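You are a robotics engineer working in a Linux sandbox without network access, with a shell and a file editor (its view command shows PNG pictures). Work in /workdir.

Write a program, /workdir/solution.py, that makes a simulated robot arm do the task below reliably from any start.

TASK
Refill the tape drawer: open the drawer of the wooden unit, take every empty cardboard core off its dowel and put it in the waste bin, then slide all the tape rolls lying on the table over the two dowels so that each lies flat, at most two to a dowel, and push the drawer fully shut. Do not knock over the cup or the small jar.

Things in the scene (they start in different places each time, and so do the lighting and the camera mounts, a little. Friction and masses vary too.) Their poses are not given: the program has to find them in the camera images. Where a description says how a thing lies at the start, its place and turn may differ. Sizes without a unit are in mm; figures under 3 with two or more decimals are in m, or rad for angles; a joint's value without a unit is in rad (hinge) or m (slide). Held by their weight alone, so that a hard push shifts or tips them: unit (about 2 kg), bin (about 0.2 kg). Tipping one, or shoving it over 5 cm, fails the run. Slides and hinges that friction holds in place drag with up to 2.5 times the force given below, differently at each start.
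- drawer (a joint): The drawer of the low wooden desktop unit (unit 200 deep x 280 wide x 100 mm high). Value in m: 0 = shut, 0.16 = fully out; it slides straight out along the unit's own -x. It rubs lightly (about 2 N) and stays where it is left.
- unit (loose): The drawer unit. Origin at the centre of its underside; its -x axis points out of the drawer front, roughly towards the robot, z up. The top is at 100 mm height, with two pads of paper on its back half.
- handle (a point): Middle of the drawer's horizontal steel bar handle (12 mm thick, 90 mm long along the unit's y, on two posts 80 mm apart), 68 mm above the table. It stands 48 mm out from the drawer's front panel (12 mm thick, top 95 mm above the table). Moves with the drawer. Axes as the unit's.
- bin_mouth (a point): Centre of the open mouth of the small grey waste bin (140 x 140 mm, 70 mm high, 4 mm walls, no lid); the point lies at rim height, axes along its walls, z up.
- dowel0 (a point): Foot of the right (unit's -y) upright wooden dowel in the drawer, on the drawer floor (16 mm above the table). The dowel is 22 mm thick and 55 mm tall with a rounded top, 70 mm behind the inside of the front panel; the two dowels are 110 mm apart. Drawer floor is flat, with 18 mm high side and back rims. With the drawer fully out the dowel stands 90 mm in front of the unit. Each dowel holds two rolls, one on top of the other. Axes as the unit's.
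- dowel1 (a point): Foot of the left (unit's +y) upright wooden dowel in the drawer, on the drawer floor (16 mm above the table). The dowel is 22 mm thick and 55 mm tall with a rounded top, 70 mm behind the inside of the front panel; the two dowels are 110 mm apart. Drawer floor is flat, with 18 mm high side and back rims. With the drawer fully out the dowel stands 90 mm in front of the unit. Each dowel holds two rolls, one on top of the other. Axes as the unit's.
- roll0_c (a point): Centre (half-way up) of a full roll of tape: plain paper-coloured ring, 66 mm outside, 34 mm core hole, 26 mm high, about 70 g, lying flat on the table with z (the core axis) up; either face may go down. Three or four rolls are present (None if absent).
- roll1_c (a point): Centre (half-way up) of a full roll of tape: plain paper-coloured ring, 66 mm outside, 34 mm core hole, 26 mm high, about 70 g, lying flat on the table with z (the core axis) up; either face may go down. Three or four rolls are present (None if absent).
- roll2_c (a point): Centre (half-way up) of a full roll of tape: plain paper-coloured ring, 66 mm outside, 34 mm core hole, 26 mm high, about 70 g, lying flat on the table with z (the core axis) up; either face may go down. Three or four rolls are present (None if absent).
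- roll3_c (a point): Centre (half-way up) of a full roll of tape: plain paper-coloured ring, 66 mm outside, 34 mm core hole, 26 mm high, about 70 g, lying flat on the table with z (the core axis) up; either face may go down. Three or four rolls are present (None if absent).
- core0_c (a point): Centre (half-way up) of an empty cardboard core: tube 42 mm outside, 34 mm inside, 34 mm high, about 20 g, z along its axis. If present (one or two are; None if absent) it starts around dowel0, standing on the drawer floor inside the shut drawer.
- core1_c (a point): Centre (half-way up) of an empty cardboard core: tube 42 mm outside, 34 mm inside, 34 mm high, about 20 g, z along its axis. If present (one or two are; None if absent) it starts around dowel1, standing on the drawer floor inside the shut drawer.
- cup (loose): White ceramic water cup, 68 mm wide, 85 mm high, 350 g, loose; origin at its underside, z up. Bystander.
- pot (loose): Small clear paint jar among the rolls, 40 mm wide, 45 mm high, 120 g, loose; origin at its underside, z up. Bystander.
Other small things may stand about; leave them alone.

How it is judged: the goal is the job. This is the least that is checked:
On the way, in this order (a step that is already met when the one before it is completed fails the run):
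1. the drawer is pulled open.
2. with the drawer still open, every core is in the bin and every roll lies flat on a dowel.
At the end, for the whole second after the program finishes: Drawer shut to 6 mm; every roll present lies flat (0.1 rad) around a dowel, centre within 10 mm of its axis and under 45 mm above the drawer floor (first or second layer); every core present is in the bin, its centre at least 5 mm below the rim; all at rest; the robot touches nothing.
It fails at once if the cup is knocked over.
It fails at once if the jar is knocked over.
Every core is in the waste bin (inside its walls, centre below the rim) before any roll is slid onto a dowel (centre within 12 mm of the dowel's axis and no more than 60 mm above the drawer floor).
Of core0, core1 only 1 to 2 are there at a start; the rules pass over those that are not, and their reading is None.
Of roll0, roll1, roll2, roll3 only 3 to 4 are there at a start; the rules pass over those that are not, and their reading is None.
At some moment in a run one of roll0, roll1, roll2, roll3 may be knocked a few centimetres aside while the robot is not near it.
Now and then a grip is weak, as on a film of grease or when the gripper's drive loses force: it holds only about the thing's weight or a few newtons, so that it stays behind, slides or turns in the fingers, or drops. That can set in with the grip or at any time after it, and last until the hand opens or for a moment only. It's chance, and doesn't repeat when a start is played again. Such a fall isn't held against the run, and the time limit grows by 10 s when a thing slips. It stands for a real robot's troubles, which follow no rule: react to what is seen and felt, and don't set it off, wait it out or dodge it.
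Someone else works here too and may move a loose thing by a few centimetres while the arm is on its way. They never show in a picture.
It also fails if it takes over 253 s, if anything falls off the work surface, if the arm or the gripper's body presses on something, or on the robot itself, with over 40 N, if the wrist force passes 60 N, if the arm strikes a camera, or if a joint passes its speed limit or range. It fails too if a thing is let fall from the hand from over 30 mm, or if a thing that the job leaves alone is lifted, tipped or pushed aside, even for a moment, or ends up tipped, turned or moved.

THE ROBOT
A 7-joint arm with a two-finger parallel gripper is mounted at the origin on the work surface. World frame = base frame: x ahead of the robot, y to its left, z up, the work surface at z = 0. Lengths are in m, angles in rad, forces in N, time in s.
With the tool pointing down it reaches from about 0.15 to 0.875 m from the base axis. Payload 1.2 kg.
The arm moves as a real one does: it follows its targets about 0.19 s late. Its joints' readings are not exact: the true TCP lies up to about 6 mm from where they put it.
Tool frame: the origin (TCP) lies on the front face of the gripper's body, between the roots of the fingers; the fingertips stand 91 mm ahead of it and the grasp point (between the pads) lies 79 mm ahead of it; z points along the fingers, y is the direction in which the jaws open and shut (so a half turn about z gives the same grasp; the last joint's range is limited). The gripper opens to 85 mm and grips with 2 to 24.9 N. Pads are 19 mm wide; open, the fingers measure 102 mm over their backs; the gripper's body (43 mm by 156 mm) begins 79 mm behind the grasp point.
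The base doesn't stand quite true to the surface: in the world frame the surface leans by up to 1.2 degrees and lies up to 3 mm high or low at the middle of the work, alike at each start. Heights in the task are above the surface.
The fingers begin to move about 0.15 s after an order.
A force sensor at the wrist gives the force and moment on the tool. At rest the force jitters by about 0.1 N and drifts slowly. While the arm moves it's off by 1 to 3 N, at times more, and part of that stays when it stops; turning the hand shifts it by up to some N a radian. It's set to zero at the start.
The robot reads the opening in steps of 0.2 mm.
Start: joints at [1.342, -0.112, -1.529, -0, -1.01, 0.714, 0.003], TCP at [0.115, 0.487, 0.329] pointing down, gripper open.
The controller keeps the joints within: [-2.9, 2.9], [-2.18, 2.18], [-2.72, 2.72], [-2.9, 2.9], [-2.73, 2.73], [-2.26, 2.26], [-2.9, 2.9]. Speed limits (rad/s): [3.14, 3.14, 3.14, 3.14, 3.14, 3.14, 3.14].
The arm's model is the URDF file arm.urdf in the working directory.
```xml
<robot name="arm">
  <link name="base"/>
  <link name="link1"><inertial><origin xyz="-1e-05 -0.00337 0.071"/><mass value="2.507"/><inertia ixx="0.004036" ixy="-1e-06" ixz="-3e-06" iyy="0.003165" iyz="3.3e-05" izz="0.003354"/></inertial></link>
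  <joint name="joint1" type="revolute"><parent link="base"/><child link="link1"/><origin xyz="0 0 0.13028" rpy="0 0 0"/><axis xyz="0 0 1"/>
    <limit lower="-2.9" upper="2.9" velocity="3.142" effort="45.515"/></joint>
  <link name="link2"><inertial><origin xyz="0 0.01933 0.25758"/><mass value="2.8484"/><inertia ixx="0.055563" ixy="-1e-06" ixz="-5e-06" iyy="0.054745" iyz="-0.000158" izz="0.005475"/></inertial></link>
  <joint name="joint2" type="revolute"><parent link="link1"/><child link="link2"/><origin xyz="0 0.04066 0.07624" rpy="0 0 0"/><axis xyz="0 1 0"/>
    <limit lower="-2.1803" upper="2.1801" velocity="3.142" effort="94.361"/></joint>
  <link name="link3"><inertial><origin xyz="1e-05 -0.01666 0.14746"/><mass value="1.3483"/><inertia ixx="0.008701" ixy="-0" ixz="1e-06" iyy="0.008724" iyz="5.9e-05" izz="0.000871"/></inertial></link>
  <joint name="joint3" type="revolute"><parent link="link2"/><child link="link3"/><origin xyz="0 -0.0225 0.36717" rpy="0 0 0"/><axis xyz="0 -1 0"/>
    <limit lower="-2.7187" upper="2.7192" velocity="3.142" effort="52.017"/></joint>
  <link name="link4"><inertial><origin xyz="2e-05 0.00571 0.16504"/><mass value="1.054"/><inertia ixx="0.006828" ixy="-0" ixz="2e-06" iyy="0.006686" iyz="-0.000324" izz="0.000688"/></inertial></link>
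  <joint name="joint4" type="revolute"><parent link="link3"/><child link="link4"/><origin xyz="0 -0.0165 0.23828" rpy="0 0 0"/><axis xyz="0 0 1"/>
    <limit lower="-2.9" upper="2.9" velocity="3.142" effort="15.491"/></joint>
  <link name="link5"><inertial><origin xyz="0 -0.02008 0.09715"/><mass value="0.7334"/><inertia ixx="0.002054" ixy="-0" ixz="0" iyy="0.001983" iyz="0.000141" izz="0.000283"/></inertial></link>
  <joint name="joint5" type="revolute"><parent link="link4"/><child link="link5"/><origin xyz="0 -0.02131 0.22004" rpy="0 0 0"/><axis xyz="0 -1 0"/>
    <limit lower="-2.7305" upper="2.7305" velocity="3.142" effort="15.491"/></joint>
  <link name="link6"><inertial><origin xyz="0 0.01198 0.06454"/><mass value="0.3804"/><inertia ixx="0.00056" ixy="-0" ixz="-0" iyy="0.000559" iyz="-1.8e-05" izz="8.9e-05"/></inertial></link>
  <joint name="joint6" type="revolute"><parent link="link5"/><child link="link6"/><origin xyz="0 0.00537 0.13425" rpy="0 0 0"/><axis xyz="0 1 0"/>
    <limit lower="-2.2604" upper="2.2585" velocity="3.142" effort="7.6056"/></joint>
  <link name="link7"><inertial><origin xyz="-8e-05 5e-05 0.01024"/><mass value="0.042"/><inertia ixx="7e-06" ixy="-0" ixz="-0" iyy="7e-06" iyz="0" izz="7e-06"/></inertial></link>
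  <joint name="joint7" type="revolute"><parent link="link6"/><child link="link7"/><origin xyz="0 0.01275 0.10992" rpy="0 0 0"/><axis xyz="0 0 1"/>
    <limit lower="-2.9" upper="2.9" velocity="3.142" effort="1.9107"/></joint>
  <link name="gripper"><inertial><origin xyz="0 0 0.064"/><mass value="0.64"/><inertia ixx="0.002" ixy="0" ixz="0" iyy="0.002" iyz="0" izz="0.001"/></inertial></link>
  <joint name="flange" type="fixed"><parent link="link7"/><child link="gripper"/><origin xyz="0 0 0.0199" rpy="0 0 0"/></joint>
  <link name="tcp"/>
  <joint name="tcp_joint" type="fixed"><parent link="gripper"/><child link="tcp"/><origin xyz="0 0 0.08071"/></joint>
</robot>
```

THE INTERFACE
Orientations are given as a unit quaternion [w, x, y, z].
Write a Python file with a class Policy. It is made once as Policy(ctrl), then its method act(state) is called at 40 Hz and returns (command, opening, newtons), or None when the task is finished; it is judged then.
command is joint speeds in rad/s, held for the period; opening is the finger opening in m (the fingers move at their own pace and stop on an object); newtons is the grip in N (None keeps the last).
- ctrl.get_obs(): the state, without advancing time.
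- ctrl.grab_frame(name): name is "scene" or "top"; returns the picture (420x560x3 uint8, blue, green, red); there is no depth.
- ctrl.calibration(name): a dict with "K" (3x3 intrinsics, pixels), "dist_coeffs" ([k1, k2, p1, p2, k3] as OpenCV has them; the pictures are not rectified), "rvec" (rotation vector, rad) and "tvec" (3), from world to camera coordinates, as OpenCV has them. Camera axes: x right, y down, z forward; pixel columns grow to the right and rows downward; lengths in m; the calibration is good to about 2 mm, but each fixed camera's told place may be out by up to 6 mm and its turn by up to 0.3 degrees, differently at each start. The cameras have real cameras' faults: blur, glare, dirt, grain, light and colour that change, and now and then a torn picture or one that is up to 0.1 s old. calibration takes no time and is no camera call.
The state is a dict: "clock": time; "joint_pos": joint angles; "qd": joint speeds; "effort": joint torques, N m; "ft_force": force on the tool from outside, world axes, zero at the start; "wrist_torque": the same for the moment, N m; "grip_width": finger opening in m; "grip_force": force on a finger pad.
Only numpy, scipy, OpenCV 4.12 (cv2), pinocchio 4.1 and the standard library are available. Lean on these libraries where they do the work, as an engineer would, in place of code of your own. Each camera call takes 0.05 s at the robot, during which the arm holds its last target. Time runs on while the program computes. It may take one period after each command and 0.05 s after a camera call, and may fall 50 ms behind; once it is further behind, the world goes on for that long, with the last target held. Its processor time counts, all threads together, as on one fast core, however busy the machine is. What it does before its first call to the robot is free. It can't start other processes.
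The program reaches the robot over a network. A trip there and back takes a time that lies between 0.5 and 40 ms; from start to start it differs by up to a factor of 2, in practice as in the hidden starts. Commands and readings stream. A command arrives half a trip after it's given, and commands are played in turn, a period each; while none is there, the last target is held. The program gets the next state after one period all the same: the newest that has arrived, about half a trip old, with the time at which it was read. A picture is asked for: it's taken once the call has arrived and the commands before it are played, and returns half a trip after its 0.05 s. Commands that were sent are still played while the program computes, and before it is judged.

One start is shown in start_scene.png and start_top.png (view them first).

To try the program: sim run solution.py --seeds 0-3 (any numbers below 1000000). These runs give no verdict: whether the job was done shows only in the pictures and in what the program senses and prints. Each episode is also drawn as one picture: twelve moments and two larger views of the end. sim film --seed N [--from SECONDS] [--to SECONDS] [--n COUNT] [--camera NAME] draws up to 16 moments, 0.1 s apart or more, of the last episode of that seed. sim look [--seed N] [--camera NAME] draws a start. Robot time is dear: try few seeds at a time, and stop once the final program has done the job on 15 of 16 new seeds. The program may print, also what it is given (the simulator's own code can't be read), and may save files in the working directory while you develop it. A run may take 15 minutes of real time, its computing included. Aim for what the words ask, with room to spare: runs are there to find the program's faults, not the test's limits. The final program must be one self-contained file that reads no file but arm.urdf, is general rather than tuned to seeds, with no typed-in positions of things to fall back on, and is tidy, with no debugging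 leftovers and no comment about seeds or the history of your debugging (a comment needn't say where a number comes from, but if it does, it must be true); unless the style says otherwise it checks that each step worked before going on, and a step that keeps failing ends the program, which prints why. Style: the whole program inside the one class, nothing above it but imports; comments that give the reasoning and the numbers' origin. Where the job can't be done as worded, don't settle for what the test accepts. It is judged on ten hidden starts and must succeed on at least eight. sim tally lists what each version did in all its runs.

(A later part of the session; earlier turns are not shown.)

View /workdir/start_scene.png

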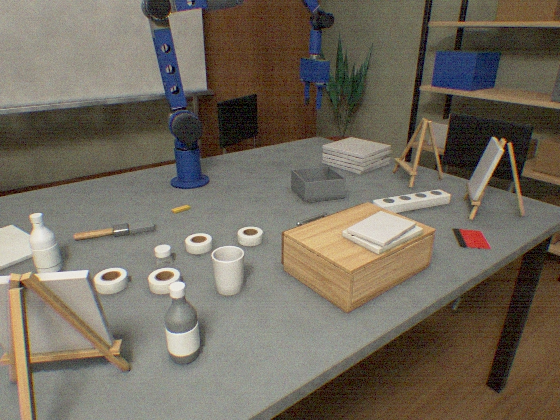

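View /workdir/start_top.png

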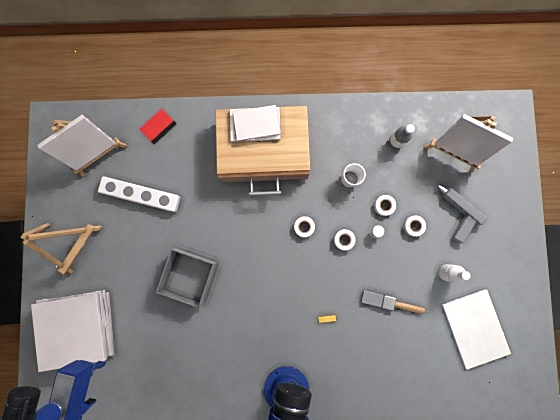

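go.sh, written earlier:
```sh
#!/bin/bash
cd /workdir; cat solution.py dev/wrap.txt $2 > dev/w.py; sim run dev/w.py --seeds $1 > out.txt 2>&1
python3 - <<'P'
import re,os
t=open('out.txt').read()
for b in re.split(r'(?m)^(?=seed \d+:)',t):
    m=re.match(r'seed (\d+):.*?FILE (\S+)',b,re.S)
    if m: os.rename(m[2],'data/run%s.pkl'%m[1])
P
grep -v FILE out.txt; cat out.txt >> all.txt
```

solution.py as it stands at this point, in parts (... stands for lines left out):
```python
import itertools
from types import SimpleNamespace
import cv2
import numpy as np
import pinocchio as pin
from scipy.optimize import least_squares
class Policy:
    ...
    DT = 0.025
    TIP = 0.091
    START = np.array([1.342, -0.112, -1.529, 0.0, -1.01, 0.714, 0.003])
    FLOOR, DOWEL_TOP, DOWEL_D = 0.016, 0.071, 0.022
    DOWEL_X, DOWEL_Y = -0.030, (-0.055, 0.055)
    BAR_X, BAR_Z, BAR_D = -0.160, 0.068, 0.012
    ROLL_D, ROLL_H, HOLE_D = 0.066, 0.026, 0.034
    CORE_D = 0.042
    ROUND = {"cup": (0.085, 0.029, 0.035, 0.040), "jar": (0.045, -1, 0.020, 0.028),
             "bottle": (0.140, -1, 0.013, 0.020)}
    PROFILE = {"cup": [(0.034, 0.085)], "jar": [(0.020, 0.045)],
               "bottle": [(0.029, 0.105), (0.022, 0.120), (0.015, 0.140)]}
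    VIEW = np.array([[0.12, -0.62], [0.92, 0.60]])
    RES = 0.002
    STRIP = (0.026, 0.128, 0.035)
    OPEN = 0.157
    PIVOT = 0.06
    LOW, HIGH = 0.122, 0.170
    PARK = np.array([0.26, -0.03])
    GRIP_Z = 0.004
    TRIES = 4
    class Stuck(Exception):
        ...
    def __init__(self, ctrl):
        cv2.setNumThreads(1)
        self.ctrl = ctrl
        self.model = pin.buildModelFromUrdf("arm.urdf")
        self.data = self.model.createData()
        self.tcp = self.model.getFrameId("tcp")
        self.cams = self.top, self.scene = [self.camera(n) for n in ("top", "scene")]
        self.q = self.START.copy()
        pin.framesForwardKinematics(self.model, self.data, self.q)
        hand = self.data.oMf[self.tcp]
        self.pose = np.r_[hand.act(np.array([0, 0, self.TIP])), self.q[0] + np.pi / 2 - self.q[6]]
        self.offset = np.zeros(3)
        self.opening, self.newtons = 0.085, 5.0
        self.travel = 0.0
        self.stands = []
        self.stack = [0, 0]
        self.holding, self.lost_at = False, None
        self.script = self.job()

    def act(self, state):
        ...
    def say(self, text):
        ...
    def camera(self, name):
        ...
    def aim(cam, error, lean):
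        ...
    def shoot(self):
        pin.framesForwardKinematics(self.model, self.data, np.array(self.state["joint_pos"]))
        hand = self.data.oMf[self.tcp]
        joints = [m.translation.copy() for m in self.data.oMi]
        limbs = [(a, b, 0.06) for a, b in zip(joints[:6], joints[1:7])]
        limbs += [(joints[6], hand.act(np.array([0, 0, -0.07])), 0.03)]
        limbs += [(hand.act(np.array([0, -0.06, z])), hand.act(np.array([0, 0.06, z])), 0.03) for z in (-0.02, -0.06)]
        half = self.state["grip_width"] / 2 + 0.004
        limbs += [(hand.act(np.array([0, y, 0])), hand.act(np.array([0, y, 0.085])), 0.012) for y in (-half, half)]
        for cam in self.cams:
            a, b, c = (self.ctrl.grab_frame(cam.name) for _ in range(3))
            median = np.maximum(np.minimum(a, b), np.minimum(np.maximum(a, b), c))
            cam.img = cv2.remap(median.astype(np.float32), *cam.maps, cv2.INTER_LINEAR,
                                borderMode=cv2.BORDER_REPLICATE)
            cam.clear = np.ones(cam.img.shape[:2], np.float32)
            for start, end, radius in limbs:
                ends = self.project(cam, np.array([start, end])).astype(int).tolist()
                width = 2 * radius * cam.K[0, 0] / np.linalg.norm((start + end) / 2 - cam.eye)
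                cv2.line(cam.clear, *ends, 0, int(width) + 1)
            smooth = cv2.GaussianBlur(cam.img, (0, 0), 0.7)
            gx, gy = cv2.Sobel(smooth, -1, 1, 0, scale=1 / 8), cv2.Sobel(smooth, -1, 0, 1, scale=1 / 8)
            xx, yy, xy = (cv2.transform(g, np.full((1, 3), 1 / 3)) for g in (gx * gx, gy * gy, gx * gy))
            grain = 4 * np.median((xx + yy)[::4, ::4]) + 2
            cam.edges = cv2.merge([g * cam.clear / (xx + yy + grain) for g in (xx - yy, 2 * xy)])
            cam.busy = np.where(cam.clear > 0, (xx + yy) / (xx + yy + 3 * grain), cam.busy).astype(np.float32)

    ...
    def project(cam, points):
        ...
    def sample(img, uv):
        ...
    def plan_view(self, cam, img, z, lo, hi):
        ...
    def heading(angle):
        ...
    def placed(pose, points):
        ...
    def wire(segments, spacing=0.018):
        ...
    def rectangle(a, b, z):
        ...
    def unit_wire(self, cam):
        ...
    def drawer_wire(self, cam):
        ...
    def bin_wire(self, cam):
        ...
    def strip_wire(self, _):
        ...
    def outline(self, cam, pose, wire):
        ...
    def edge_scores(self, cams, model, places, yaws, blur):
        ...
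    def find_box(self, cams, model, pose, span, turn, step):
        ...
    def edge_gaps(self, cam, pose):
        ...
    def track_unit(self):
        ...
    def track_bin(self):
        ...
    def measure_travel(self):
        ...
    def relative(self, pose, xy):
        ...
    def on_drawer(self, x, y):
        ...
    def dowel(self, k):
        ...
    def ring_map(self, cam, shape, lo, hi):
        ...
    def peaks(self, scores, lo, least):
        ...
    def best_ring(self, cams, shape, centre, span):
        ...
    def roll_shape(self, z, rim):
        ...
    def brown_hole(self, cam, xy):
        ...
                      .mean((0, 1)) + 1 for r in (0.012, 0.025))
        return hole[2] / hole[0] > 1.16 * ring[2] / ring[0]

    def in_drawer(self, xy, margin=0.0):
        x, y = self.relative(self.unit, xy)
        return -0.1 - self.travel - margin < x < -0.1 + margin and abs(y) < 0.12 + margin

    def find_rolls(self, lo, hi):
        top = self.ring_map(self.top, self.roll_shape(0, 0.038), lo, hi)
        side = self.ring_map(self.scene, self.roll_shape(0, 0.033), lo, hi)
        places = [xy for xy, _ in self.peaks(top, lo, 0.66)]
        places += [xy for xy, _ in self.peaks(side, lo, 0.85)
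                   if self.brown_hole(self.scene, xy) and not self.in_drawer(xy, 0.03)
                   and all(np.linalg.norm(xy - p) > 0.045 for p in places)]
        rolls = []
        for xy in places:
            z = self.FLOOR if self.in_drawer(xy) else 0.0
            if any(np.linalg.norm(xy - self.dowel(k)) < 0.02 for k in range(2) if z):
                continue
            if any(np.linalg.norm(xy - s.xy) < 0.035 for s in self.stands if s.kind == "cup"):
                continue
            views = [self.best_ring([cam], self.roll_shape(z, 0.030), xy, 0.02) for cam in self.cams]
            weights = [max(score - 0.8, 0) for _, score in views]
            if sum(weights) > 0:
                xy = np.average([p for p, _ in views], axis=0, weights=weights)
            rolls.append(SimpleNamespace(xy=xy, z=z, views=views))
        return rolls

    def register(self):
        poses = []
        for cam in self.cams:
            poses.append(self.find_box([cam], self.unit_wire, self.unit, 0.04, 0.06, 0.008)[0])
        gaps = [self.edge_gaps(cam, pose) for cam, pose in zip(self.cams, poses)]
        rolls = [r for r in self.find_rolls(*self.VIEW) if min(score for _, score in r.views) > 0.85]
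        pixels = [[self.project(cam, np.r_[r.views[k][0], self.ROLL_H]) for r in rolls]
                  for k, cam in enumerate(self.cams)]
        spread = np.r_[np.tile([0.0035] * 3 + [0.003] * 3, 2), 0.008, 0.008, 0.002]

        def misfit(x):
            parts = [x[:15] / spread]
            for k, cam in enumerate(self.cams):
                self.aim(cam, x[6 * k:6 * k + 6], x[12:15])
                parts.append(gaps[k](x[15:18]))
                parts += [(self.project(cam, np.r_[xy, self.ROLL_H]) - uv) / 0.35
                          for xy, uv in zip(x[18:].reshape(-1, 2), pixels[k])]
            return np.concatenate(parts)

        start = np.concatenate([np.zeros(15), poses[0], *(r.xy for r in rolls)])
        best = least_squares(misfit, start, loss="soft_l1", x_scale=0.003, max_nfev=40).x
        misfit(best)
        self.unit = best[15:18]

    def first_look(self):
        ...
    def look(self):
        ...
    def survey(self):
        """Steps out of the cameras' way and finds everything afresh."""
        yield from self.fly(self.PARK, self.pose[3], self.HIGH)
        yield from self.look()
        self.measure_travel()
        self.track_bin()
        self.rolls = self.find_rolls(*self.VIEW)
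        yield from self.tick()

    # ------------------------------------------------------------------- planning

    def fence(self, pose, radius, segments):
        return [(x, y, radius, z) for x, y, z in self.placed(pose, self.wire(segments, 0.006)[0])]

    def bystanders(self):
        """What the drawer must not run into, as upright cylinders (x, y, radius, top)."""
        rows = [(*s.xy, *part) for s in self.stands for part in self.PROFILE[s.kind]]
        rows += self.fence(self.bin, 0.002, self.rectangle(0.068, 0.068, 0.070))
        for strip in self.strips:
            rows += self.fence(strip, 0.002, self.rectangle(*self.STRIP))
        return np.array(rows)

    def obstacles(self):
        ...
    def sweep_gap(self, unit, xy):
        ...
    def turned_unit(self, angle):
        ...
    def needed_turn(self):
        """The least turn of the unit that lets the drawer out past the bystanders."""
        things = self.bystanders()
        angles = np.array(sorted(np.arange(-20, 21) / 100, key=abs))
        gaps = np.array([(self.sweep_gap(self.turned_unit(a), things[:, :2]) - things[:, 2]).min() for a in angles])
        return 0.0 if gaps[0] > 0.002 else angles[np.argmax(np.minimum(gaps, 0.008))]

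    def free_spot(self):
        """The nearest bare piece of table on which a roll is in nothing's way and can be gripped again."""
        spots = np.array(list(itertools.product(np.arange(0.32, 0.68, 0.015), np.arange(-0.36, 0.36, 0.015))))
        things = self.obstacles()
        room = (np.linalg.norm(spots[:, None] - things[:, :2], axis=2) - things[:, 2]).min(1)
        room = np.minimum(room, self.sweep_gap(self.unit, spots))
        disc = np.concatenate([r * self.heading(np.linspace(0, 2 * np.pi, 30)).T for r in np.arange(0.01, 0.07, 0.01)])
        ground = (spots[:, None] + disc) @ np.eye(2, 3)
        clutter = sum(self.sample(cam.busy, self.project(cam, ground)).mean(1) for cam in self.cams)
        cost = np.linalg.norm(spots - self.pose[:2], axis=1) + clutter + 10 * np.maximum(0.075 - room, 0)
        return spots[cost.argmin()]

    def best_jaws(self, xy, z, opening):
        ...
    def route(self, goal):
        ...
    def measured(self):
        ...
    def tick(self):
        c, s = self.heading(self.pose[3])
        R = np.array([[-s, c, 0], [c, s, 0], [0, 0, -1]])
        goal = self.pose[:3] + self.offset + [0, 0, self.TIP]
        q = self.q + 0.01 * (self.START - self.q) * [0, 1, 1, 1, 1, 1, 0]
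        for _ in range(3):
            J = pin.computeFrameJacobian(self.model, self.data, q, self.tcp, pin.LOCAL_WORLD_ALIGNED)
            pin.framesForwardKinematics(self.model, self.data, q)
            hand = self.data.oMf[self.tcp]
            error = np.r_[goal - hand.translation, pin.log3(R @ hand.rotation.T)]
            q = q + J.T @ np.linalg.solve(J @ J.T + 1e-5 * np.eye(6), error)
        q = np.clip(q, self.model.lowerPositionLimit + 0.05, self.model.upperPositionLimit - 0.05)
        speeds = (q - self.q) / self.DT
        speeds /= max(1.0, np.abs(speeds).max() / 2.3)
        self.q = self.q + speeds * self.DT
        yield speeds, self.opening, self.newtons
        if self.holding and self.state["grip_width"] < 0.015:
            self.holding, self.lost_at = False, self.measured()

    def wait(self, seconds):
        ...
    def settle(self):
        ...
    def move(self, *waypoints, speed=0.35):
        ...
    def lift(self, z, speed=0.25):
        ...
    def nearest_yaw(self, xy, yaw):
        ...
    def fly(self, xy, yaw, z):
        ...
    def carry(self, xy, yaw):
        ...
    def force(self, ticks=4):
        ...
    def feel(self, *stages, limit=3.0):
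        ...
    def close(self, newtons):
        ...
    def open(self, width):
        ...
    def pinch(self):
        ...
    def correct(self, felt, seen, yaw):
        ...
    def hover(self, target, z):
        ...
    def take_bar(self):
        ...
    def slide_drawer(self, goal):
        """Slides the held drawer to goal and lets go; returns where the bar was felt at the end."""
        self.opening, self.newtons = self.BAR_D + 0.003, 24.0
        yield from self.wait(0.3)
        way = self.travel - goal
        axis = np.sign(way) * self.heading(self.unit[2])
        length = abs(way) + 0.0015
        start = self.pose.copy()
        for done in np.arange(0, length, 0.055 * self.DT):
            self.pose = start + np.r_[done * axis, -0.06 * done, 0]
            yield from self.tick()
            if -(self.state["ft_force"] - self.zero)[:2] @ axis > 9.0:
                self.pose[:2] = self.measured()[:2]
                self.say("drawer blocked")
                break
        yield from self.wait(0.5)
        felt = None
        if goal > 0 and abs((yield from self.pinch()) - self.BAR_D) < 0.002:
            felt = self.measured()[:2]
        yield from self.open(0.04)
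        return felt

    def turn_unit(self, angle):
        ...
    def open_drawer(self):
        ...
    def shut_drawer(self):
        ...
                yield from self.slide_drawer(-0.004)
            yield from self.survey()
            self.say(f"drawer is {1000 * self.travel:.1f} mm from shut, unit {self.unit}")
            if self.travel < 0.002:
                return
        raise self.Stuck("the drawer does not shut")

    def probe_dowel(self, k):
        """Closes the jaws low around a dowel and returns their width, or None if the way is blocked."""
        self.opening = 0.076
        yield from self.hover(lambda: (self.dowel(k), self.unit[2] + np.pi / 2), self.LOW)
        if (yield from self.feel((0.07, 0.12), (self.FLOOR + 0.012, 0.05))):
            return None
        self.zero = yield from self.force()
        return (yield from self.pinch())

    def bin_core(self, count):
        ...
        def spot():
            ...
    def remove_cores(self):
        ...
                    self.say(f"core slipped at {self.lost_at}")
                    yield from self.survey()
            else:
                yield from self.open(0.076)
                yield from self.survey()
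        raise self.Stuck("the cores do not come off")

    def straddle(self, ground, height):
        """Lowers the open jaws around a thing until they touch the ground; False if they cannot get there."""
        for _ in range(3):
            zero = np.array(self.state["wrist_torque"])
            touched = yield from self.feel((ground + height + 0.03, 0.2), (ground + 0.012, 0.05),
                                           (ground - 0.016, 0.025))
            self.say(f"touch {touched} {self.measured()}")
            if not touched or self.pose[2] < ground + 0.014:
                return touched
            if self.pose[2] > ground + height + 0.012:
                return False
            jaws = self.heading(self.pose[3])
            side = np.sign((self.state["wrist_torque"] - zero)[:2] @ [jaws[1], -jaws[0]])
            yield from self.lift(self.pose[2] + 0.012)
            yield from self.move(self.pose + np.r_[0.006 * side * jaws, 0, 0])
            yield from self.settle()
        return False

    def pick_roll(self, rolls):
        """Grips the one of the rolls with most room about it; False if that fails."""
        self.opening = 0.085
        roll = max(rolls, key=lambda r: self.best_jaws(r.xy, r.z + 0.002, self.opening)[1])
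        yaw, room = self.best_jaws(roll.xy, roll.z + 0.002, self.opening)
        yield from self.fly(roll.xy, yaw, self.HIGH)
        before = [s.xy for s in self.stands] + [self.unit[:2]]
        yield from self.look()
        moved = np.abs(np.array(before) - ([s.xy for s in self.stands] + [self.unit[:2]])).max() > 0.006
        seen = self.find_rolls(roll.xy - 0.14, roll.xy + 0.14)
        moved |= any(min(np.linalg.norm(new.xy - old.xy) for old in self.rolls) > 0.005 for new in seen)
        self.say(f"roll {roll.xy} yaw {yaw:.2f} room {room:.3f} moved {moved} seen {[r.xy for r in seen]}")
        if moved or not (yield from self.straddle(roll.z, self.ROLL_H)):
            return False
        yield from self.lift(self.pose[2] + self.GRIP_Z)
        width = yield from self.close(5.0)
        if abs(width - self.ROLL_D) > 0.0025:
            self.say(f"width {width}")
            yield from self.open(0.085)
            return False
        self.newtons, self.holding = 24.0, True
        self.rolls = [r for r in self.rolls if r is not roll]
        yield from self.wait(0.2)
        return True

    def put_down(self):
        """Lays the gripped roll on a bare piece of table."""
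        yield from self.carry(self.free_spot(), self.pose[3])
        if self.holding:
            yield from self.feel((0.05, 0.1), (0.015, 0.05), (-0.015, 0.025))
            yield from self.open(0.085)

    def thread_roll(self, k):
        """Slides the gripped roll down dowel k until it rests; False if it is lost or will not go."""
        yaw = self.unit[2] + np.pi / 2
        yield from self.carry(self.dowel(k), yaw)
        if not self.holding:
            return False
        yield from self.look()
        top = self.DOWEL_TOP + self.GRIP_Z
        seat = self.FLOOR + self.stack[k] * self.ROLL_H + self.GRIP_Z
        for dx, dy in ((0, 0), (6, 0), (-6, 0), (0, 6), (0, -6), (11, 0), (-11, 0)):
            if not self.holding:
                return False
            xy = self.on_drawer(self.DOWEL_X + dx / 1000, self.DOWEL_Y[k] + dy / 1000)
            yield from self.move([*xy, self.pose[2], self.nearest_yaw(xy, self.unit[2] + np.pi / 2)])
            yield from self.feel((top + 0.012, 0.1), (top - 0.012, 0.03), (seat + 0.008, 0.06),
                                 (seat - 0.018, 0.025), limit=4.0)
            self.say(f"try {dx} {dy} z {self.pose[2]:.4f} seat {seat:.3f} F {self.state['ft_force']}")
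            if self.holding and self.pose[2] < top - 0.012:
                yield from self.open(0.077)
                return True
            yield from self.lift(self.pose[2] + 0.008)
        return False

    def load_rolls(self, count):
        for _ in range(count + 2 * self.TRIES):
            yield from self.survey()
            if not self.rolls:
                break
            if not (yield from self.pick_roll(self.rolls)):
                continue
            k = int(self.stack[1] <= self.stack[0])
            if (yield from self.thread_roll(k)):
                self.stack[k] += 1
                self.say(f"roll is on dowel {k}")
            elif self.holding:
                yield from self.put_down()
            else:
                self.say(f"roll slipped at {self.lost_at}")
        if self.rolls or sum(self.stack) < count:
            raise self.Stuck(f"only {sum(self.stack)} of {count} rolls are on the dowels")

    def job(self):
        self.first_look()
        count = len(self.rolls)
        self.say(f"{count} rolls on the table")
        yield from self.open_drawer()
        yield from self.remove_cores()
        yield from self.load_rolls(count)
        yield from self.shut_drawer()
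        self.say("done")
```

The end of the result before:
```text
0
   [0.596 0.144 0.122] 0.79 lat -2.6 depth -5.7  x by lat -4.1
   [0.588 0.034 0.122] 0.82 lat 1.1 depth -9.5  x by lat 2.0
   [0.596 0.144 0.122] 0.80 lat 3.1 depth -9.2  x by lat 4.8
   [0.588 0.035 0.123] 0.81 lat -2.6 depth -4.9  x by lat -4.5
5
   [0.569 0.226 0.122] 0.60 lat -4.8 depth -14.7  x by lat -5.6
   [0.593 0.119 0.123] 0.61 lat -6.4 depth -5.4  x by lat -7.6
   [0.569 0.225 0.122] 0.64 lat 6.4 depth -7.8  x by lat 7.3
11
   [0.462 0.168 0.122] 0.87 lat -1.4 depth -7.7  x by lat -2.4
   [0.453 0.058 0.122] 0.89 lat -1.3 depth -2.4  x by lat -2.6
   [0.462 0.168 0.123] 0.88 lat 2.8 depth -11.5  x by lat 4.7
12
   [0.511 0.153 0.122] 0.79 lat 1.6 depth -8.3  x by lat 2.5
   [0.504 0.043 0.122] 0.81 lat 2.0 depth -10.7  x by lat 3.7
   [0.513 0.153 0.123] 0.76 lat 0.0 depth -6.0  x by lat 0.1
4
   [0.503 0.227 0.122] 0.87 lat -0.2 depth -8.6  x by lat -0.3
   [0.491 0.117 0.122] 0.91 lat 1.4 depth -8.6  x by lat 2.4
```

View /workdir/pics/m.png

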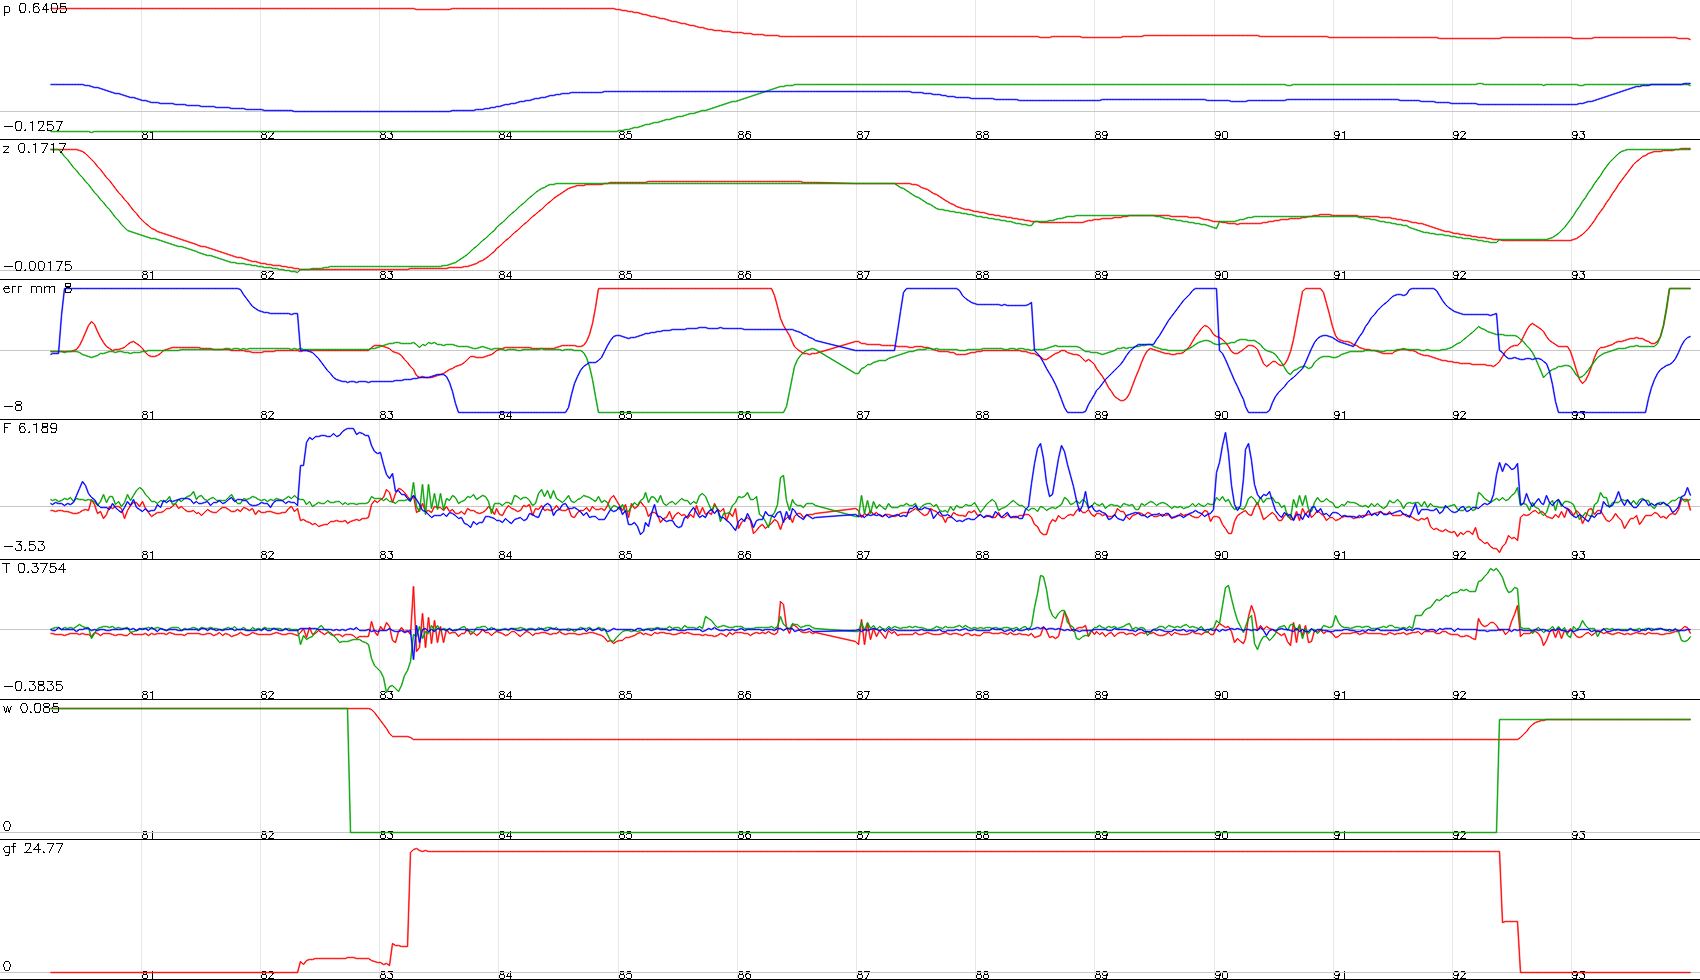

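```bash
cd /workdir; cat > dev/ed.py <<'E'
s=open('solution.py').read()
def rep(a,b,new):
    global s
    i=s.index(a); j=s.index(b,i) if b else len(s); s=s[:i]+new+s[j:]
def sub(a,b):
    global s
    assert s.count(a)==1,(a,s.count(a)); s=s.replace(a,b)
def save(): open('solution.py','w').write(s)
E
python3 - <<'E'
exec(open('dev/ed.py').read())
sub('''        half = self.state["grip_width"] / 2 + 0.004
        limbs += [(hand.act(np.array([0, y, 0])), hand.act(np.array([0, y, 0.085])), 0.012) for y in (-half, half)]
''','''        half = self.state["grip_width"] / 2 + 0.004
        if not self.holding:
            limbs += [(hand.act(np.array([0, y, 0])), hand.act(np.array([0, y, 0.085])), 0.012) for y in (-half, half)]
''')
rep("    def find_rolls","    def register",'''    def find_rolls(self, lo, hi, least=0.66):
        top = self.ring_map(self.top, self.roll_shape(0, 0.038), lo, hi)
        side = self.ring_map(self.scene, self.roll_shape(0, 0.033), lo, hi)
        places = [xy for xy, _ in self.peaks(top, lo, least)]
        rolls = [self.level_roll(xy) for xy in places]
        for xy, _ in self.peaks(side, lo, 0.85):
            known = [self.along_ray(self.scene, r.xy, r.z + self.ROLL_H, self.ROLL_H) for r in rolls]
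            if (self.brown_hole(self.scene, xy) and not self.in_drawer(xy, 0.03)
                    and all(np.linalg.norm(xy - p) > 0.045 for p in known)):
                rolls.append(self.refine_roll(xy, 0.0))
        taken = [(s.xy, 0.035) for s in self.stands if s.kind == "cup"]
        taken += [(self.dowel(k), 0.011) for k in range(2) if self.travel > 0.1]
        return [r for r in rolls if all(np.linalg.norm(r.xy - xy) > radius for xy, radius in taken)]

    @staticmethod
    def along_ray(cam, xy, z, new_z):
        """Where the camera's ray through a point at height z reaches the height new_z."""
        return cam.eye[:2] + (xy - cam.eye[:2]) * (cam.eye[2] - new_z) / (cam.eye[2] - z)

    def refine_roll(self, xy, z):
        views = [self.best_ring([cam], self.roll_shape(z, 0.030), xy, 0.02) for cam in self.cams]
        weights = [max(score - 0.8, 0) for _, score in views]
        if sum(weights) > 0:
            xy = np.average([p for p, _ in views], axis=0, weights=weights)
        return SimpleNamespace(xy=xy, z=z, views=views)

    def level_roll(self, xy):
        """A roll seen from above lies on the ground, unless the side view shows it on top of something."""
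        ground = z = self.ground(xy)
        for level in (ground + self.ROLL_H, ground + 2 * self.ROLL_H, 0.1) if self.dropped else ():
            spot = self.along_ray(self.top, xy, self.ROLL_H, level + self.ROLL_H)
            if self.best_ring([self.scene], self.roll_shape(level, 0.033), spot, 0.006)[1] > 0.85:
                z = level
        return self.refine_roll(self.along_ray(self.top, xy, self.ROLL_H, z + self.ROLL_H), z)

    def ground(self, xy):
        return self.FLOOR if self.in_drawer(xy) else 0.0

    def layers_seen(self, k):
        """Rolls on a dowel: any roll shows from above, only an upper one shows whole from the side."""
        if self.best_ring([self.scene], self.roll_shape(self.FLOOR + self.ROLL_H, 0.033), self.dowel(k), 0.01)[1] > 0.55:
            return 2
        return int(self.best_ring([self.top], self.roll_shape(self.FLOOR, 0.038), self.dowel(k), 0.01)[1] > 0.43)

    def offset_in_hand(self):
        """How far the held roll sits off the pads' middle along the unit's x, from its bearing in the side view."""
        hand = self.measured()
        xy, score = self.best_ring([self.scene], self.roll_shape(hand[2] - self.GRIP_Z, 0.030), hand[:2], 0.03)
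        sideways = (hand[:2] - self.scene.eye[:2])[::-1] * [1, -1]
        offset = (xy - hand[:2]) @ sideways / (self.heading(self.unit[2]) @ sideways)
        self.say(f"in hand {offset:.4f} score {score:.2f}")
        return np.clip(offset, -0.012, 0.012) if score > 0.5 else 0.0

    def newcomer(self, before, weights):
        """The strongest patch that has changed colour since an earlier top picture: (xy, long axis, strength)."""
        lo, hi = self.VIEW
        change = np.log((self.top.img + 10) / (before.img + 10)) @ np.float32(weights)
        change -= np.median(change, axis=1, keepdims=True)
        view = self.plan_view(self.top, change * self.top.clear * before.clear, 0.035, lo, hi)
        for xy in [r.xy for r in self.rolls] + [s.xy for s in self.stands]:
            cv2.circle(view, np.round((xy - lo) / self.RES).astype(int)[::-1].tolist(), round(0.03 / self.RES), 0, -1)
        blobs = cv2.GaussianBlur(view, (0, 0), 0.014 / self.RES) - cv2.GaussianBlur(view, (0, 0), 0.05 / self.RES)
        _, strength, _, centre = cv2.minMaxLoc(blobs)
        patch = cv2.GaussianBlur(view, (0, 0), 1.5)
        patch *= cv2.circle(np.zeros_like(view), centre, round(0.04 / self.RES), 1, -1)
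        cells = np.argwhere(patch >= 0.4 * patch.max()).astype(np.float32)
        corners = cv2.boxPoints(cv2.minAreaRect(cells))
        long_side = max(np.diff(corners[:3], axis=0), key=np.linalg.norm)
        return lo + self.RES * corners.mean(0), np.arctan2(long_side[1], long_side[0]), strength

    def snapshot(self):
        return SimpleNamespace(img=self.top.img, clear=self.top.clear)

''')
sub("self.holding, self.lost_at = False, None","self.holding, self.dropped = False, False")
sub('''self.holding, self.lost_at = False, self.measured()''','''self.holding, self.dropped = False, True
            self.say(f"the thing has slipped out of the hand {self.measured()}")''')
sub('''    def bystanders(self):''','''    def bystanders(self, kinds=PROFILE):''')
sub("for s in self.stands for part in self.PROFILE[s.kind]]","for s in self.stands if s.kind in kinds for part in self.PROFILE[s.kind]]")
rep("        things = self.bystanders()\n        angles","    def free_spot",'''        things = self.bystanders(("cup", "jar"))
        angles = np.array(sorted(np.arange(-30, 31) / 100, key=abs))
        gaps = np.array([(self.sweep_gap(self.turned_unit(a), things[:, :2]) - things[:, 2]).min() for a in angles])
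        if gaps.max() < 0:
            raise self.Stuck("something that must be left alone stands in the drawer's way")
        return 0.0 if gaps[0] > 0.001 else angles[np.argmax(np.minimum(gaps, 0.006))]

''')
sub('''                self.say("drawer blocked")
''','''                self.say(f"drawer blocked {done}")
''')
rep("    def probe_dowel","    def job",'''    def straddle(self, ground, height):
        """Lowers the open jaws around a thing to just above what it lies on; False if they cannot get there."""
        for _ in range(3):
            zero = np.array(self.state["wrist_torque"])
            touched = yield from self.feel((ground + height + 0.03, 0.2), (ground + 0.012, 0.05),
                                           (ground - 0.012, 0.025))
            self.say(f"touch {touched} {self.measured()}")
            z = self.pose[2] if touched else ground
            if z > ground + height + 0.012:
                return False
            jaws = self.heading(self.pose[3])
            side = np.sign((self.state["wrist_torque"] - zero)[:2] @ [jaws[1], -jaws[0]])
            yield from self.lift(z + 0.012)
            yield from self.wait(0.2)
            if z < ground + 0.014:
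                yield from self.lift(z + self.GRIP_Z)
                yield from self.wait(0.3)
                return True
            yield from self.move(self.pose + np.r_[0.006 * side * jaws, 0, 0])
            yield from self.settle()
        return False

    def hold(self, narrowest, widest, newtons):
        """Closes gently and, if the width is that of the thing, firmly."""
        width = yield from self.close(5.0)
        if not narrowest < width < widest:
            self.say(f"the jaws closed to {1000 * width:.0f} mm, not on the thing")
            yield from self.open(0.085)
            return False
        self.newtons, self.holding = newtons, True
        yield from self.wait(0.2)
        return True

    def probe_dowel(self, k):
        """Closes the jaws low around a dowel and returns their width, or 0 if the way is blocked."""
        self.opening = 0.076
        yield from self.hover(lambda: (self.dowel(k), self.unit[2] + np.pi / 2), self.LOW)
        if (yield from self.feel((0.07, 0.12), (self.FLOOR + 0.011, 0.05))):
            return 0.0
        self.zero = yield from self.force()
        return (yield from self.pinch())

    def in_bin(self, xy):
        return np.abs(self.relative(self.bin, xy)).max() < 0.06

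    def bin_core(self):
        """Carries the gripped core to the bin and lets go just above its floor; returns where, None if it is lost."""
        def spot():
            yaw = self.bin[2] + np.pi / 2 * np.round((self.unit[2] + np.pi / 2 - self.bin[2]) / (np.pi / 2))
            return self.bin[:2] + self.heading(yaw + np.pi / 2) * (0.026 if self.binned else -0.026), yaw

        yield from self.carry(*spot())
        for _ in range(self.TRIES):
            if not self.holding:
                return None
            yield from self.look()
            self.track_bin()
            yield from self.fly(*spot(), self.LOW)
            yield from self.feel((0.095, 0.1), (0.020, 0.06), limit=2.5)
            if self.holding and self.pose[2] < 0.06:
                yield from self.open(0.06)
                return self.pose[:2].copy()
            yield from self.lift(self.LOW)
        raise self.Stuck("the core does not go into the bin")

    def dispose(self, k):
        """Takes the pinched core off dowel k and sees it into the bin; False if it stays on the dowel."""
        before = self.snapshot_at_park
        self.newtons, self.holding = 15.0, True
        yield from self.wait(0.2)
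        yield from self.feel((0.09, 0.08), limit=8.0)
        for _ in range(self.TRIES):
            let_go = (yield from self.bin_core()) if self.holding else None
            yield from self.survey()
            xy, _, strength = self.newcomer(before, (-1, 0, 1))
            self.say(f"newcomer {xy} {strength:.3f} in bin {self.in_bin(xy)}")
            if (let_go is not None and self.in_bin(let_go)) or (strength > 0.03 and self.in_bin(xy)):
                return True
            if strength < 0.03 or np.linalg.norm(xy - self.dowel(k)) < 0.02:
                return False
            self.say("fetching the fallen core")
            self.opening = 0.07
            yield from self.fly(xy, self.best_jaws(xy, self.ground(xy), self.opening)[0], self.HIGH)
            if (yield from self.straddle(self.ground(xy), self.CORE_D)):
                yield from self.hold(0.028, 0.056, 15.0)
        raise self.Stuck("a fallen core cannot be got into the bin")

    def clear_dowel(self, k):
        """Works on a dowel until the jaws feel it bare, which also ties the arm to the cameras across the drawer."""
        pending = False
        for _ in range(self.TRIES + 1):
            width = yield from self.probe_dowel(k)
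            if abs(width - self.CORE_D) < 0.005:
                pending = not (yield from self.dispose(k))
                if not pending:
                    self.binned += 1
                    self.say(f"the core from dowel {k} is in the bin")
                continue
            bare = (abs(width - self.DOWEL_D) < 0.003
                    and self.correct(self.measured()[:2], self.dowel(k), self.unit[2] + np.pi / 2))
            yield from self.open(0.05 if bare else 0.076)
            if bare and pending:
                raise self.Stuck("a core has fallen and is not to be seen")
            if bare:
                return
            yield from self.survey()
        raise self.Stuck(f"dowel {k} does not come bare")

    def pick_roll(self, rolls):
        """Grips the one of the rolls with most room about it; False if that fails."""
        self.opening = 0.085
        roll = max(rolls, key=lambda r: self.best_jaws(r.xy, r.z + 0.002, self.opening)[1])
        yaw, room = self.best_jaws(roll.xy, roll.z + 0.002, self.opening)
        yield from self.fly(roll.xy, yaw, max(self.HIGH, roll.z + 0.1))
        before = [s.xy for s in self.stands] + [self.unit[:2]]
        yield from self.look()
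        moved = np.abs(np.array(before) - ([s.xy for s in self.stands] + [self.unit[:2]])).max() > 0.006
        seen = self.find_rolls(roll.xy - 0.14, roll.xy + 0.14)
        moved |= any(min(np.linalg.norm(new.xy - old.xy) for old in self.rolls) > 0.005 for new in seen)
        self.say(f"roll {roll.xy} {roll.z} yaw {yaw:.2f} room {room:.3f} moved {moved}")
        if moved or not (yield from self.straddle(roll.z, self.ROLL_H)):
            return False
        self.rolls = [r for r in self.rolls if r is not roll]
        return (yield from self.hold(self.ROLL_D - 0.004, self.ROLL_D + 0.006, 24.0))

    def put_down(self):
        """Lays the gripped roll on a bare piece of table."""
        yield from self.carry(self.free_spot(), self.pose[3])
        if self.holding:
            yield from self.feel((0.05, 0.1), (0.015, 0.05), (-0.015, 0.025))
            yield from self.open(0.085)

    def thread_roll(self, k):
        """Slides the gripped roll down dowel k until it rests; False if it is lost or will not go."""
        yield from self.carry(self.dowel(k), self.unit[2] + np.pi / 2)
        if not self.holding:
            return False
        yield from self.look()
        aim = np.array([self.DOWEL_X - self.offset_in_hand(), self.DOWEL_Y[k]])
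        top = self.DOWEL_TOP + self.GRIP_Z
        seat = self.FLOOR + self.stack[k] * self.ROLL_H + self.GRIP_Z
        for shift in ((0, 0), (-7, 0), (7, 0), (0, 7), (0, -7), (-13, 0), (13, 0)):
            if not self.holding:
                break
            xy = self.on_drawer(*(aim + np.array(shift) / 1000))
            yield from self.move([*xy, self.pose[2], self.nearest_yaw(xy, self.unit[2] + np.pi / 2)])
            yield from self.feel((top + 0.012, 0.1), (top - 0.012, 0.03), (seat + 0.008, 0.06),
                                 (seat - 0.018, 0.025), limit=4.0)
            self.say(f"try {shift} z {self.pose[2]:.4f} seat {seat:.3f} F {self.state['ft_force']}")
            if self.holding and self.pose[2] < top - 0.012:
                yield from self.open(0.077)
                return True
            yield from self.lift(self.pose[2] + 0.01)
        return False

    def layers_felt(self, k):
        """Presses both fingertips on whatever is around a dowel, which seats a hung roll and tells the height."""
        self.opening = 0.042
        yield from self.fly(self.dowel(k), self.unit[2] + np.pi / 2, self.LOW)
        yield from self.feel((0.105, 0.1), (self.FLOOR - 0.01, 0.035), limit=5.0)
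        self.say(f"felt {self.pose[2]}")
        return int(np.clip(round((self.pose[2] - self.FLOOR) / self.ROLL_H), 0, 2))

    def topple(self, before):
        """Pushes over a roll that has landed on its edge, towards the side with more room."""
        xy, tread, strength = self.newcomer(before, (1, 0, 0))
        self.say(f"newcomer {xy} {tread} {strength:.3f}")
        if strength < 0.05:
            raise self.Stuck("a roll has fallen and is not to be seen")
        ground = self.ground(xy)
        xy = self.along_ray(self.top, xy, 0.035, ground + 0.045)
        things = self.obstacles()
        push = max((self.heading(tread + turn) for turn in (-np.pi / 2, np.pi / 2)),
                   key=lambda d: (np.linalg.norm(things[:, :2] - (xy + 0.05 * d), axis=1) - things[:, 2]).min())
        self.opening = 0.0
        yield from self.fly(xy - 0.035 * push, tread + np.pi / 2, self.HIGH)
        if not (yield from self.feel((ground + 0.09, 0.15), (ground + 0.05, 0.05))):
            yield from self.move(self.pose + np.r_[0.045 * push, 0, 0], speed=0.06)
            yield from self.wait(0.4)

    def load_rolls(self):
        doubted = [None, None]
        for _ in range(self.count + 3 * self.TRIES):
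            yield from self.survey()
            seen = [self.layers_seen(k) for k in range(2)]
            odd = [k for k in range(2) if seen[k] not in (self.stack[k], doubted[k])]
            if odd:
                self.say(f"seen {seen} believed {self.stack}")
                for k in odd:
                    self.stack[k], doubted[k] = (yield from self.layers_felt(k)), seen[k]
            elif not self.rolls and sum(self.stack) >= self.count:
                return
            elif not self.rolls:
                yield from self.topple(self.first_snapshot)
            elif (yield from self.pick_roll(self.rolls)):
                k = int(self.stack[1] <= self.stack[0])
                if (yield from self.thread_roll(k)):
                    self.stack[k] += 1
                    self.say(f"a roll is on dowel {k}")
                elif self.holding:
                    self.dropped = True
                    yield from self.put_down()
        raise self.Stuck(f"only {sum(self.stack)} of {self.count} rolls are on the dowels")

''')
rep("    def job",None,'''    def job(self):
        self.first_look()
        self.count = len(self.rolls)
        self.say(f"{self.count} rolls on the table")
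        yield from self.open_drawer()
        for k in range(2):
            yield from self.clear_dowel(k)
        self.first_snapshot = self.snapshot_at_park
        yield from self.load_rolls()
        yield from self.shut_drawer()
        self.say("done")
''')
sub('''        self.rolls = self.find_rolls(*self.VIEW)
        yield from self.tick()
''','''        self.rolls = self.find_rolls(*self.VIEW)
        self.snapshot_at_park = self.snapshot()
        yield from self.tick()
''')
sub("        self.stack = [0, 0]\n","        self.stack, self.binned = [0, 0], 0\n")
save()
E
cat > dev/p_grip.txt <<'E'
Base2=Policy
class Policy(Base2):
    def hold(s,*a):
        s.shoot(); s.shots[-1]['grip']=1
        return (yield from super().hold(*a))
E
time dev/go.sh 1,3,9,21 dev/p_grip.txt
```

```text
seed 1: ran (128.97 s, 1.85 s of it while the program computed)
  peaks (forces smoothed over 0.04 s; joint_speed as a share of its limit): {'wrist_N': 9.22, 'joint_speed': 0.59}; upsets: ['roll2 knocked at 37.2 s']
  printed:
    [  0.0 s] 4 rolls on the table
    [ 15.2 s] drawer is 159 mm open, unit [0.7483 0.1709 0.093 ] moved [0.0003 0.0001]
    [ 15.2 s]   offset [3.3 0.3 0. ]
    [ 20.6 s]   offset [ 3.6 -2.3  0. ]
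    [ 36.7 s] newcomer [0.446 0.412] 0.215 in bin True
    [ 36.7 s] the core from dowel 1 is in the bin
    [ 42.4 s]   offset [ 3.6 -3.2  0. ]
    [ 48.1 s] roll [ 0.4559 -0.2796] 0.0 yaw 1.40 room 0.057 moved False
    [ 50.1 s] touch True [ 0.4558 -0.2795  0.0044]
    [ 57.0 s] in hand -0.0002 score 0.67
    [ 59.6 s] try (0, 0) z 0.0192 seat 0.020 F [-1.1384 -0.3379  3.6998]
    [ 59.9 s] a roll is on dowel 1
    [ 65.6 s] roll [ 0.57   -0.3581] 0.0 yaw 0.91 room 0.048 moved False
    [ 67.6 s] touch True [ 0.57   -0.3579  0.0052]
    [ 74.6 s] in hand 0.0047 score 0.77
    [ 77.6 s] try (0, 0) z 0.0193 seat 0.020 F [-1.587  -0.2304  4.547 ]
    [ 77.9 s] a roll is on dowel 0
    [ 83.3 s] roll [ 0.3964 -0.4092] 0.0 yaw 2.93 room 0.041 moved False
    [ 85.2 s] touch True [ 0.3964 -0.409   0.0055]
    [ 92.5 s] in hand -0.0111 score 0.63
    [ 95.1 s] try (0, 0) z 0.0448 seat 0.046 F [-0.9965  0.1102  3.7179]
    [ 95.4 s] a roll is on dowel 1
    [100.9 s] roll [ 0.6708 -0.0099] 0.0 yaw 0.07 room 0.012 moved False
    [103.0 s] touch True [ 0.6707 -0.0097  0.0014]
    [109.0 s] in hand -0.0022 score 0.68
    [111.7 s] try (0, 0) z 0.0455 seat 0.046 F [-1.7344 -0.3265  3.7064]
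    [112.0 s] a roll is on dowel 0
    [127.6 s] drawer is -1.9 mm from shut, unit [0.7484 0.1708 0.0835]
    [127.6 s] done
seed 3: ran (123.18 s, 1.88 s of it while the program computed)
  peaks (forces smoothed over 0.04 s; joint_speed as a share of its limit): {'wrist_N': 9.09, 'joint_speed': 0.56}; upsets: ['roll3 knocked at 31.0 s', 'bin was moved 25 mm at 44.1 s']
  printed:
    [  0.0 s] 3 rolls on the table
    [  0.0 s] moving a roll out of the drawer's way
    [  4.7 s] roll [ 0.5233 -0.1474] 0.0 yaw 2.93 room 0.036 moved False
    [  6.8 s] touch True [ 0.5232 -0.1472  0.0026]
    [ 16.7 s] drawer is -1 mm open, unit [0.73   0.0313 0.0202] moved [-0.0002  0.0003]
    [ 29.6 s] drawer is 158 mm open, unit [0.7298 0.0313 0.0218] moved [-0.0004  0.0003]
    [ 29.6 s]   offset [3.1 0.1 0. ]
    [ 35.7 s]   offset [ 3.1 -2.4  0. ]
    [ 52.2 s] newcomer [0.4712 0.4177] 0.338 in bin True
    [ 52.2 s] the core from dowel 1 is in the bin
    [ 57.3 s]   offset [ 3.1 -1.7  0. ]
    [ 62.9 s] roll [ 0.4364 -0.3688] 0.0 yaw 2.79 room 0.088 moved False
    [ 64.9 s] touch True [ 0.4364 -0.3686  0.0051]
    [ 71.5 s] in hand -0.0079 score 0.77
    [ 74.5 s] try (0, 0) z 0.0163 seat 0.020 F [-0.4535 -0.4952  3.724 ]
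    [ 74.8 s] a roll is on dowel 1
    [ 79.8 s] roll [ 0.3302 -0.1341] 0.0 yaw 2.58 room 0.074 moved False
    [ 81.9 s] touch True [ 0.3301 -0.1341  0.0026]
    [ 87.5 s] in hand -0.0024 score 0.81
    [ 90.3 s] try (0, 0) z 0.0212 seat 0.020 F [-0.4311 -0.4749  3.362 ]
    [ 90.6 s] a roll is on dowel 0
    [ 95.7 s] roll [ 0.5155 -0.165 ] 0.0 yaw 0.21 room 0.040 moved False
    [ 97.8 s] touch True [ 0.5154 -0.1649  0.0025]
    [103.5 s] in hand 0.0027 score 0.87
    [106.2 s] try (0, 0) z 0.0450 seat 0.046 F [-0.4296 -0.2504  3.6672]
    [106.5 s] a roll is on dowel 1
    [121.8 s] drawer is -1.1 mm from shut, unit [0.7309 0.0313 0.0202]
    [121.8 s] done
seed 9: ran (119.62 s, 1.71 s of it while the program computed)
  peaks (forces smoothed over 0.04 s; joint_speed as a share of its limit): {'wrist_N': 7.66, 'joint_speed': 0.54}; upsets: ['bin was moved 22 mm at 23.8 s', 'roll3 knocked at 36.5 s']
  printed:
    [  0.0 s] 3 rolls on the table
    [ 15.1 s] drawer is 152 mm open, unit [0.7572 0.1774 0.0523] moved [0.0011 0.0003]
    [ 15.1 s]   offset [-4.6 -0.2  0. ]
    [ 31.9 s] newcomer [0.456 0.418] 0.177 in bin True
    [ 31.9 s] the core from dowel 0 is in the bin
    [ 37.5 s]   offset [-4.4 -2.6  0. ]
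    [ 43.7 s]   offset [-4.4 -5.1  0. ]
    [ 49.9 s] roll [ 0.5677 -0.3705] 0.0 yaw 0.63 room 0.113 moved False
    [ 51.9 s] touch True [ 0.5677 -0.3704  0.0052]
    [ 58.8 s] in hand 0.0025 score 0.76
    [ 61.8 s] try (0, 0) z 0.0184 seat 0.020 F [-0.3782 -0.6286  3.1776]
    [ 62.1 s] a roll is on dowel 1
    [ 67.7 s] roll [ 0.4536 -0.2109] 0.0 yaw 3.07 room 0.062 moved False
    [ 69.8 s] touch True [ 0.4535 -0.2109  0.0031]
    [ 75.8 s] in hand -0.0068 score 0.74
    [ 78.6 s] try (0, 0) z 0.0198 seat 0.020 F [-1.4613 -0.6362  3.798 ]
    [ 78.9 s] a roll is on dowel 0
    [ 84.3 s] roll [ 0.6205 -0.1345] 0.0 yaw 2.86 room 0.041 moved False
    [ 86.4 s] touch True [ 0.6204 -0.1345  0.0028]
    [ 92.7 s] in hand -0.0037 score 0.65
    [ 95.1 s] try (0, 0) z 0.0446 seat 0.046 F [-2.1416 -0.5508  4.4262]
    [ 95.4 s] a roll is on dowel 1
    [ 98.6 s] seen [0, 2] believed [1, 2]
    [102.7 s] felt 0.0395760808975401
    [118.2 s] drawer is -0.9 mm from shut, unit [0.7568 0.1774 0.0434]
    [118.2 s] done
seed 21: ran (142.24 s, 2.47 s of it while the program computed)
  peaks (forces smoothed over 0.04 s; joint_speed as a share of its limit): {'wrist_N': 9.99, 'joint_speed': 0.51}; upsets: ['roll0 knocked at 37.6 s']
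  printed:
    [  0.0 s] 4 rolls on the table
    [ 16.0 s] drawer is 160 mm open, unit [ 0.7564  0.0643 -0.0796] moved [-0.0002 -0.0001]
    [ 16.0 s]   offset [ 4.6 -0.4  0. ]
    [ 32.5 s] newcomer [0.363 0.371] 0.284 in bin True
    [ 32.5 s] the core from dowel 0 is in the bin
    [ 38.0 s]   offset [ 4.4 -4.   0. ]
    [ 54.0 s] newcomer [0.314 0.379] 0.323 in bin True
    [ 54.0 s] the core from dowel 1 is in the bin
    [ 59.5 s]   offset [ 4.1 -6.7  0. ]
    [ 65.0 s] roll [ 0.3335 -0.2942] 0.0 yaw 2.09 room 0.062 moved False
    [ 67.0 s] touch True [ 0.3335 -0.2941  0.0046]
    [ 73.8 s] in hand 0.0019 score 0.76
    [ 76.7 s] try (0, 0) z 0.0202 seat 0.020 F [-0.2056 -0.6592  3.9974]
    [ 77.0 s] a roll is on dowel 1
    [ 82.4 s] roll [ 0.5746 -0.2511] 0.0 yaw 2.16 room 0.060 moved False
    [ 84.4 s] touch True [ 0.5745 -0.251   0.0043]
    [ 90.1 s] in hand 0.0042 score 0.82
    [ 93.0 s] try (0, 0) z 0.0206 seat 0.020 F [-0.3257 -0.6009  3.9653]
    [ 93.3 s] a roll is on dowel 0
    [ 98.6 s] roll [ 0.4673 -0.3689] 0.0 yaw 2.51 room 0.053 moved False
    [100.6 s] touch True [ 0.4672 -0.3689  0.0055]
    [107.2 s] in hand 0.0012 score 0.77
    [109.6 s] try (0, 0) z 0.0458 seat 0.046 F [-0.1535 -0.5465  3.5267]
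    [109.9 s] a roll is on dowel 1
    [115.1 s] roll [ 0.6144 -0.1321] 0.0 yaw 1.88 room 0.029 moved False
    [117.1 s] touch True [ 0.6142 -0.132   0.003 ]
    [122.4 s] in hand 0.0015 score 0.85
    [124.8 s] try (0, 0) z 0.0462 seat 0.046 F [-0.7374 -0.386   3.8261]
    [125.1 s] a roll is on dowel 0
    [140.8 s] drawer is -0.8 mm from shut, unit [ 0.7573  0.0642 -0.1007]
    [140.8 s] done
seed 1 drawn, picture: /workdir/pics/film_39_1.png
seed 3 drawn, picture: /workdir/pics/film_39_3.png
seed 9 drawn, picture: /workdir/pics/film_39_9.png
seed 21 drawn, picture: /workdir/pics/film_39_21.png
4 run

real	5m45.343s
user	0m0.082s
sys	0m0.031s
```

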